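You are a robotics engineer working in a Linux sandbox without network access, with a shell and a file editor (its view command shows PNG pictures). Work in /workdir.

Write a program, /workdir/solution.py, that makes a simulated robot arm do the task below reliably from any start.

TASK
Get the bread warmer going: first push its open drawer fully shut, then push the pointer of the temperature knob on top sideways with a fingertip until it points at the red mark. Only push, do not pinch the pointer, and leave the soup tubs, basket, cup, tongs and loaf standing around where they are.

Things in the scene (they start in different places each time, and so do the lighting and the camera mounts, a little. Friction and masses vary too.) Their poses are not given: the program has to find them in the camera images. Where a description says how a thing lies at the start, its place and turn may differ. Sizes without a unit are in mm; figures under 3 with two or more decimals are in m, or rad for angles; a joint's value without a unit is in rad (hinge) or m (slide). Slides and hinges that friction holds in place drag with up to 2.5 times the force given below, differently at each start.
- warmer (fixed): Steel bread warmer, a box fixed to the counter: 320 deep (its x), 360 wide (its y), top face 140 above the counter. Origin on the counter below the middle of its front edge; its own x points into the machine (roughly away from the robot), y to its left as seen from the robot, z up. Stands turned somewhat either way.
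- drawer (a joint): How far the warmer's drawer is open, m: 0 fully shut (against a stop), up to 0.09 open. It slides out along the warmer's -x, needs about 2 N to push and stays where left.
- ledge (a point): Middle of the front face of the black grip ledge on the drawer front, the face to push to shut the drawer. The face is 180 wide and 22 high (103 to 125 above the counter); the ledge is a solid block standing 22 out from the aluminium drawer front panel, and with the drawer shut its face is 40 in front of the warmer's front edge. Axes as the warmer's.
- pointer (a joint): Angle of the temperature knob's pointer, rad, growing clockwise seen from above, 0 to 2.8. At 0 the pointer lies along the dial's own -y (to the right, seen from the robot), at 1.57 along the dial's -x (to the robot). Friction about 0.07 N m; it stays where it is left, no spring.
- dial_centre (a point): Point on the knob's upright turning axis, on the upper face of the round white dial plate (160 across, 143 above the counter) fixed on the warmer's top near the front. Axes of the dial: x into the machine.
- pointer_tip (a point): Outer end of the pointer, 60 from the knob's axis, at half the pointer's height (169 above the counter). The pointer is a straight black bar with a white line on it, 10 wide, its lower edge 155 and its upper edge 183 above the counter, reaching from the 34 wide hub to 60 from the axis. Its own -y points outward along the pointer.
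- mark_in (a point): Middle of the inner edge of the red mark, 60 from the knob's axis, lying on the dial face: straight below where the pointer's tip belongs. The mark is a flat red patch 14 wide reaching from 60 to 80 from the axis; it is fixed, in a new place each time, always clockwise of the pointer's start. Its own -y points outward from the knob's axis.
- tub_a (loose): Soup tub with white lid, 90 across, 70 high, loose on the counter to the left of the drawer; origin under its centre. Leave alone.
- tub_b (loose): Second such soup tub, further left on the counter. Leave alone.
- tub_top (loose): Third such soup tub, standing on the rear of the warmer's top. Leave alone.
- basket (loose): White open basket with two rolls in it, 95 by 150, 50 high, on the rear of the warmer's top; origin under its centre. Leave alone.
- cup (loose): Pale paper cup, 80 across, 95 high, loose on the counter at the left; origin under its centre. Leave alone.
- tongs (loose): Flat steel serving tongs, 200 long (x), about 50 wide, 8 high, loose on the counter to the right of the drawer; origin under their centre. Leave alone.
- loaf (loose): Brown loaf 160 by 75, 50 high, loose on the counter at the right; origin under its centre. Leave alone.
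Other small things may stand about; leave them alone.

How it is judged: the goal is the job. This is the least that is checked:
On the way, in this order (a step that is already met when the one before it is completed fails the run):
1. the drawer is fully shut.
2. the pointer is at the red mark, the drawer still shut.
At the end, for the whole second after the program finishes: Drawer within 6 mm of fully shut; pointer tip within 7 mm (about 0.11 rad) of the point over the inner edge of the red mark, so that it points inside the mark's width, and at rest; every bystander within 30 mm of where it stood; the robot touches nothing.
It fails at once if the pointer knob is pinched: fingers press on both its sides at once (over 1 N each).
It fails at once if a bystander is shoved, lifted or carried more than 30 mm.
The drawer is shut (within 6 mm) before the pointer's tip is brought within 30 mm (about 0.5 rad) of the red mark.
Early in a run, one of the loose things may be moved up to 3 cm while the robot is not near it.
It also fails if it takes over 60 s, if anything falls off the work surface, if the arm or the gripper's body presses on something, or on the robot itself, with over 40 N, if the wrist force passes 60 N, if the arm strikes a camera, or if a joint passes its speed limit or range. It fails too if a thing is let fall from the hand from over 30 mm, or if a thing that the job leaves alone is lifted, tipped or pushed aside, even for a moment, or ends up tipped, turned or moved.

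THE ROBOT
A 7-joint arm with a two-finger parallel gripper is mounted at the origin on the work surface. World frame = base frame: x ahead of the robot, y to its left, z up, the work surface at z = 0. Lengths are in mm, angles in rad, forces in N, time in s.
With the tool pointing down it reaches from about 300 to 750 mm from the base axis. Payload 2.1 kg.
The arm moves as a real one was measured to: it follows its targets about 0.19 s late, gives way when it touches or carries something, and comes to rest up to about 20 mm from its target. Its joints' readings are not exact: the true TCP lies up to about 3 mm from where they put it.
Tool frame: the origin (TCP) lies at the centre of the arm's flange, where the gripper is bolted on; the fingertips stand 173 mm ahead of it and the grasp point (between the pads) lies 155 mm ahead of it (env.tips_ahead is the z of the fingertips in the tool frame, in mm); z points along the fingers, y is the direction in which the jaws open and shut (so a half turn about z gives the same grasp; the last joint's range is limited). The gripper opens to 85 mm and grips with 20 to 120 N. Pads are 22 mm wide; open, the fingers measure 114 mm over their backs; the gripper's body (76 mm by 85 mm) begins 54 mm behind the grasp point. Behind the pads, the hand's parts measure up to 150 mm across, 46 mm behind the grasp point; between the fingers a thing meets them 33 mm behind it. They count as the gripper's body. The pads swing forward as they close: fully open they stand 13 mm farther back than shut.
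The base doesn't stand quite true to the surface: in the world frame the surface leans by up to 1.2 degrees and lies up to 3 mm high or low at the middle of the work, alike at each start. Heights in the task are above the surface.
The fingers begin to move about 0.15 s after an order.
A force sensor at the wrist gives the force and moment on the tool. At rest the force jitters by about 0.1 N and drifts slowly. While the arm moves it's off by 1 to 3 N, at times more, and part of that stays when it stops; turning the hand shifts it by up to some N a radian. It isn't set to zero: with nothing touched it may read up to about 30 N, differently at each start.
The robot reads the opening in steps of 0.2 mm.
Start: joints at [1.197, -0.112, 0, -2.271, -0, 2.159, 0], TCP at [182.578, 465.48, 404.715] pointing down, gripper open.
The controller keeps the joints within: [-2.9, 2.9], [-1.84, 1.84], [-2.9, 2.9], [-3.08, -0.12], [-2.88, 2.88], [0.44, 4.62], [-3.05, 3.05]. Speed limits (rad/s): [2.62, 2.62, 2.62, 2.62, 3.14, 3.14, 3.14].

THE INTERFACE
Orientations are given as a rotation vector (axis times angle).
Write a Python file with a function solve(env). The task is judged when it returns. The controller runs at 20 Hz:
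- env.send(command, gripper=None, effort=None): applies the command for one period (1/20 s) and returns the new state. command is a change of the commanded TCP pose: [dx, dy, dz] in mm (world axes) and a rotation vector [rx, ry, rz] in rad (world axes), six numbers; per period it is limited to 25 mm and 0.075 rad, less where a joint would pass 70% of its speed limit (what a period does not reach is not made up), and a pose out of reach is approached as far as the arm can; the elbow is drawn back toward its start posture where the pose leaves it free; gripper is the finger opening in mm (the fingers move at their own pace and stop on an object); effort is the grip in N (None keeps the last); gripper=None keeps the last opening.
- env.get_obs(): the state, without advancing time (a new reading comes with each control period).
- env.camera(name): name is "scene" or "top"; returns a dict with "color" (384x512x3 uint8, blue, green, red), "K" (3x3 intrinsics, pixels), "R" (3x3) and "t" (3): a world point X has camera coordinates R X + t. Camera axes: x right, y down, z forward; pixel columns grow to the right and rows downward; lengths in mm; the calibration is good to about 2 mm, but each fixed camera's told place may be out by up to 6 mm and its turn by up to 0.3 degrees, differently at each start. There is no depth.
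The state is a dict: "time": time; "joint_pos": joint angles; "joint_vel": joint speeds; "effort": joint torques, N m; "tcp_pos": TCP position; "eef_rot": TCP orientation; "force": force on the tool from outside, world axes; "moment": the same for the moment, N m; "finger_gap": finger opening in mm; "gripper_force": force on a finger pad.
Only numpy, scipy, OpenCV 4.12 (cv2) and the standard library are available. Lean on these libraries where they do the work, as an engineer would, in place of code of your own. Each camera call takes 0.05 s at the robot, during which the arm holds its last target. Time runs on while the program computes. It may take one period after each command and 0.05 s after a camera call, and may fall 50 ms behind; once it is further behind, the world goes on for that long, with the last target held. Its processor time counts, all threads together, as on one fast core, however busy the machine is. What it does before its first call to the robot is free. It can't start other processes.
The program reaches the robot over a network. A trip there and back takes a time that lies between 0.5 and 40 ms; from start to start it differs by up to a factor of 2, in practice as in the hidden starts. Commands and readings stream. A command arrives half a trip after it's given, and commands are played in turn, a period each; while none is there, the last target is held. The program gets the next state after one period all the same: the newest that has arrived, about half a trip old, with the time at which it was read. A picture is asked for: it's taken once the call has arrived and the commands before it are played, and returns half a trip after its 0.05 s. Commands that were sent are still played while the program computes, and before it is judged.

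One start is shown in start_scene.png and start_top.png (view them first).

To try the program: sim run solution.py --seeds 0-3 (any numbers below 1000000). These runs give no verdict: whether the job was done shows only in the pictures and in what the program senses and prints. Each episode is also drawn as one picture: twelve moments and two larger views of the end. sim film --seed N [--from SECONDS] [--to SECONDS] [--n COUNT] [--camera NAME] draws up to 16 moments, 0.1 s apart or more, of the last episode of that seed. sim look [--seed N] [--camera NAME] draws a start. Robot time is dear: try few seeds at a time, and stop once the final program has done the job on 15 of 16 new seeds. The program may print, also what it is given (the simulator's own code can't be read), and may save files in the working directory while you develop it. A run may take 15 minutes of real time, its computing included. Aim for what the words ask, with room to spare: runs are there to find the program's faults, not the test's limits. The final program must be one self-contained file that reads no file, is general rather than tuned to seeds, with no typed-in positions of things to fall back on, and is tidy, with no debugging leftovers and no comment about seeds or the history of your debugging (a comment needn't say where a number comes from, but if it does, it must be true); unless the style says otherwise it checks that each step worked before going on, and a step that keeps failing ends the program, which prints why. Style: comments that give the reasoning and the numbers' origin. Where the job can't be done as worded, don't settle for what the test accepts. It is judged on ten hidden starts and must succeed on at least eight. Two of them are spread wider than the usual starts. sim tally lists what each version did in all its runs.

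View /workdir/start_scene.png

View /workdir/start_top.png

```bash
cd /workdir; ls -la; sim --help; nproc; python3 -V
```

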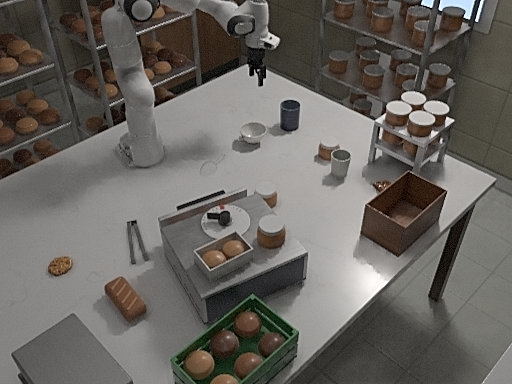

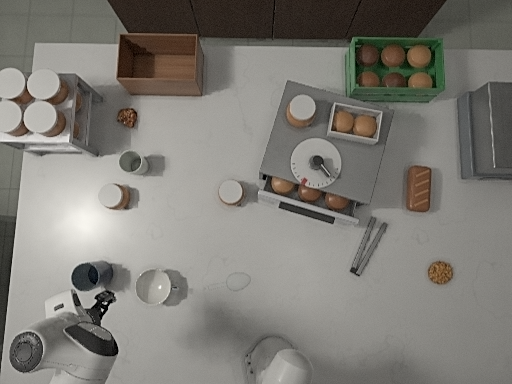

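```text
total 584
drwxr-xr-x  3 agent agent   4096 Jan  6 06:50 .
drwxr-xr-x 23 root  root    4096 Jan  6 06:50 ..
drwxr-xr-x  2 agent agent   4096 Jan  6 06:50 pics
-rw-r--r--  1 agent agent 319003 Jan  1  1970 start_scene.png
-rw-r--r--  1 agent agent 265839 Jan  1  1970 start_top.png
usage: sim [-h] {run,look,film,tally} ...

positional arguments:
  {run,look,film,tally}

options:
  -h, --help            show this help message and exit
4
Python 3.13.15
```

```bash
cd /workdir; for c in run look film tally; do sim $c --help; done; ls pics; sim look --seed 1; sim look --seed 2 --camera top; ls pics
```

```text
usage: sim run [-h] [--seeds SEEDS] [--film] program

positional arguments:
  program

options:
  -h, --help     show this help message and exit
  --seeds SEEDS
  --film
usage: sim look [-h] [--seed SEED] [--camera CAMERA]

options:
  -h, --help       show this help message and exit
  --seed SEED
  --camera CAMERA
usage: sim film [-h] [--seed SEED] [--from START] [--to STOP] [--n N]
                [--camera CAMERA]

options:
  -h, --help       show this help message and exit
  --seed SEED
  --from START
  --to STOP
  --n N
  --camera CAMERA
usage: sim tally [-h] [program]

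positional arguments:
  program

options:
  -h, --help  show this help message and exit
picture: /workdir/pics/look_1.png
picture: /workdir/pics/look_2.png
look_1.png
look_2.png
```

```bash
cd /workdir; mkdir -p data; cat > grab.py <<'E'
import numpy as np, pickle, time, os
def solve(env):
    o=env.get_obs(); print(o, env.tips_ahead, [a for a in dir(env) if not a.startswith('_')])
    d={n:[env.camera(n) for _ in range(3)] for n in ('top','scene')}
    print(d['top'][0]['K'],d['top'][0]['R'],d['top'][0]['t'],d['scene'][0]['K'],d['scene'][0]['R'],d['scene'][0]['t'])
    k=len(os.listdir('/workdir/data'))
    pickle.dump(d,open('/workdir/data/g%d.pkl'%time.time_ns(),'wb'))
E
sim run grab.py --seeds 0-0; ls data pics
```

View /workdir/pics/look_1.png

View /workdir/pics/look_2.png

```text
seed 0: ran (1.62 s)
  peaks (forces smoothed over 0.04 s; joint_speed as a share of its limit): {'wrist_N': 0.05, 'joint_speed': 0.0}
  printed:
    {'time': 0.0, 'joint_pos': array([ 1.19699146e+00, -1.07157457e-01,  1.65566729e-05, -2.27006487e+00,
           -2.19923314e-07,  2.15921439e+00,  1.61683751e-05]), 'joint_vel': array([-0.00157414, -0.00097788, -0.00155332, -0.00038159,  0.0007598 ,
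            0.0021941 ,  0.0005258 ]), 'effort': array([ 1.90769948e-01, -2.74740259e+01,  1.29184069e-01,  2.31208810e+01,
            6.61801355e-01,  2.48233378e+00, -8.78084038e-03]), 'tcp_pos': array([182.75779611, 465.94826865, 402.82658179]), 'eef_rot': array([ 2.59381   ,  1.76879957, -0.00478773]), 'force': array([  8.36004318,  16.34211641, -27.39052998]), 'moment': array([ 0.39505175, -0.50640884, -0.1842861 ]), 'gripper_force': 0.0, 'finger_gap': 85.41} 173.4 ['Unreachable', 'camera', 'get_obs', 'send', 'tips_ahead']
    [[365.7049148    0.         258.55971089]
     [  0.         365.7049148  187.88818791]
     [  0.           0.           1.        ]] [[ 0.0109605  -0.99993159 -0.00408389]
     [-0.98467685 -0.01008225 -0.17409724]
     [ 0.17404416  0.0059295  -0.98472   ]] [  28.79058622  575.23397033 1173.06502476] [[526.97265623   0.         252.66724359]
     [  0.         526.97265623 192.07449415]
     [  0.           0.           1.        ]] [[ 0.66650148  0.7453542   0.01492996]
     [ 0.49736205 -0.42964826 -0.75367988]
     [-0.55534383  0.50975435 -0.65707209]] [-396.19705278 -175.57235575 2231.0049388 ]
1 run
data:
g1799218311594622055.pkl

pics:
look_1.png
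look_2.png
```

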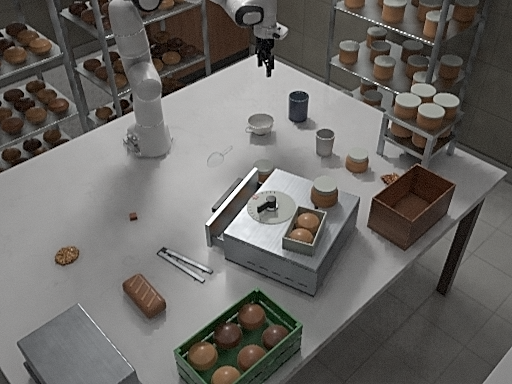

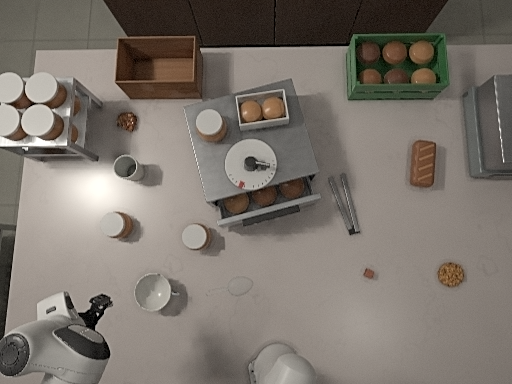

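```bash
cd /workdir; sed -i '/print(/d' grab.py; for s in $(seq 1 15); do sim run grab.py --seeds $s >/dev/null; done; cd data; i=0; for f in $(ls g*.pkl|sort); do mv $f s$i.pkl; i=$((i+1)); done; ls; cd ..
cat > view.py <<'E'
import pickle,cv2,numpy as np
def ortho(c,z,x0,x1,y0,y1,s):
    xs=np.arange(x1,x0,-s); ys=np.arange(y1,y0,-s)
    Y,X=np.meshgrid(ys,xs); P=np.stack([X,Y,np.full_like(X,z)],-1).astype(float)
    q=(P@c['R'].T+c['t'])@c['K'].T
    return cv2.remap(c['color'],(q[...,0]/q[...,2]).astype('f4'),(q[...,1]/q[...,2]).astype('f4'),cv2.INTER_CUBIC)
if __name__=='__main__':
  for n in('top','scene'):
    ims=[ortho(pickle.load(open(f'data/s{i}.pkl','rb'))[n][0],143,250,900,-380,340,1.6) for i in range(16)]
    cv2.imwrite(f'pics/all_{n}.png',np.vstack([np.hstack(ims[i:i+4]) for i in range(0,16,4)]))
E
python3 view.py
```

View /workdir/pics/all_top.png

View /workdir/pics/all_scene.png

```text
s0.pkl
s1.pkl
s10.pkl
s11.pkl
s12.pkl
s13.pkl
s14.pkl
s15.pkl
s2.pkl
s3.pkl
s4.pkl
s5.pkl
s6.pkl
s7.pkl
s8.pkl
s9.pkl
```

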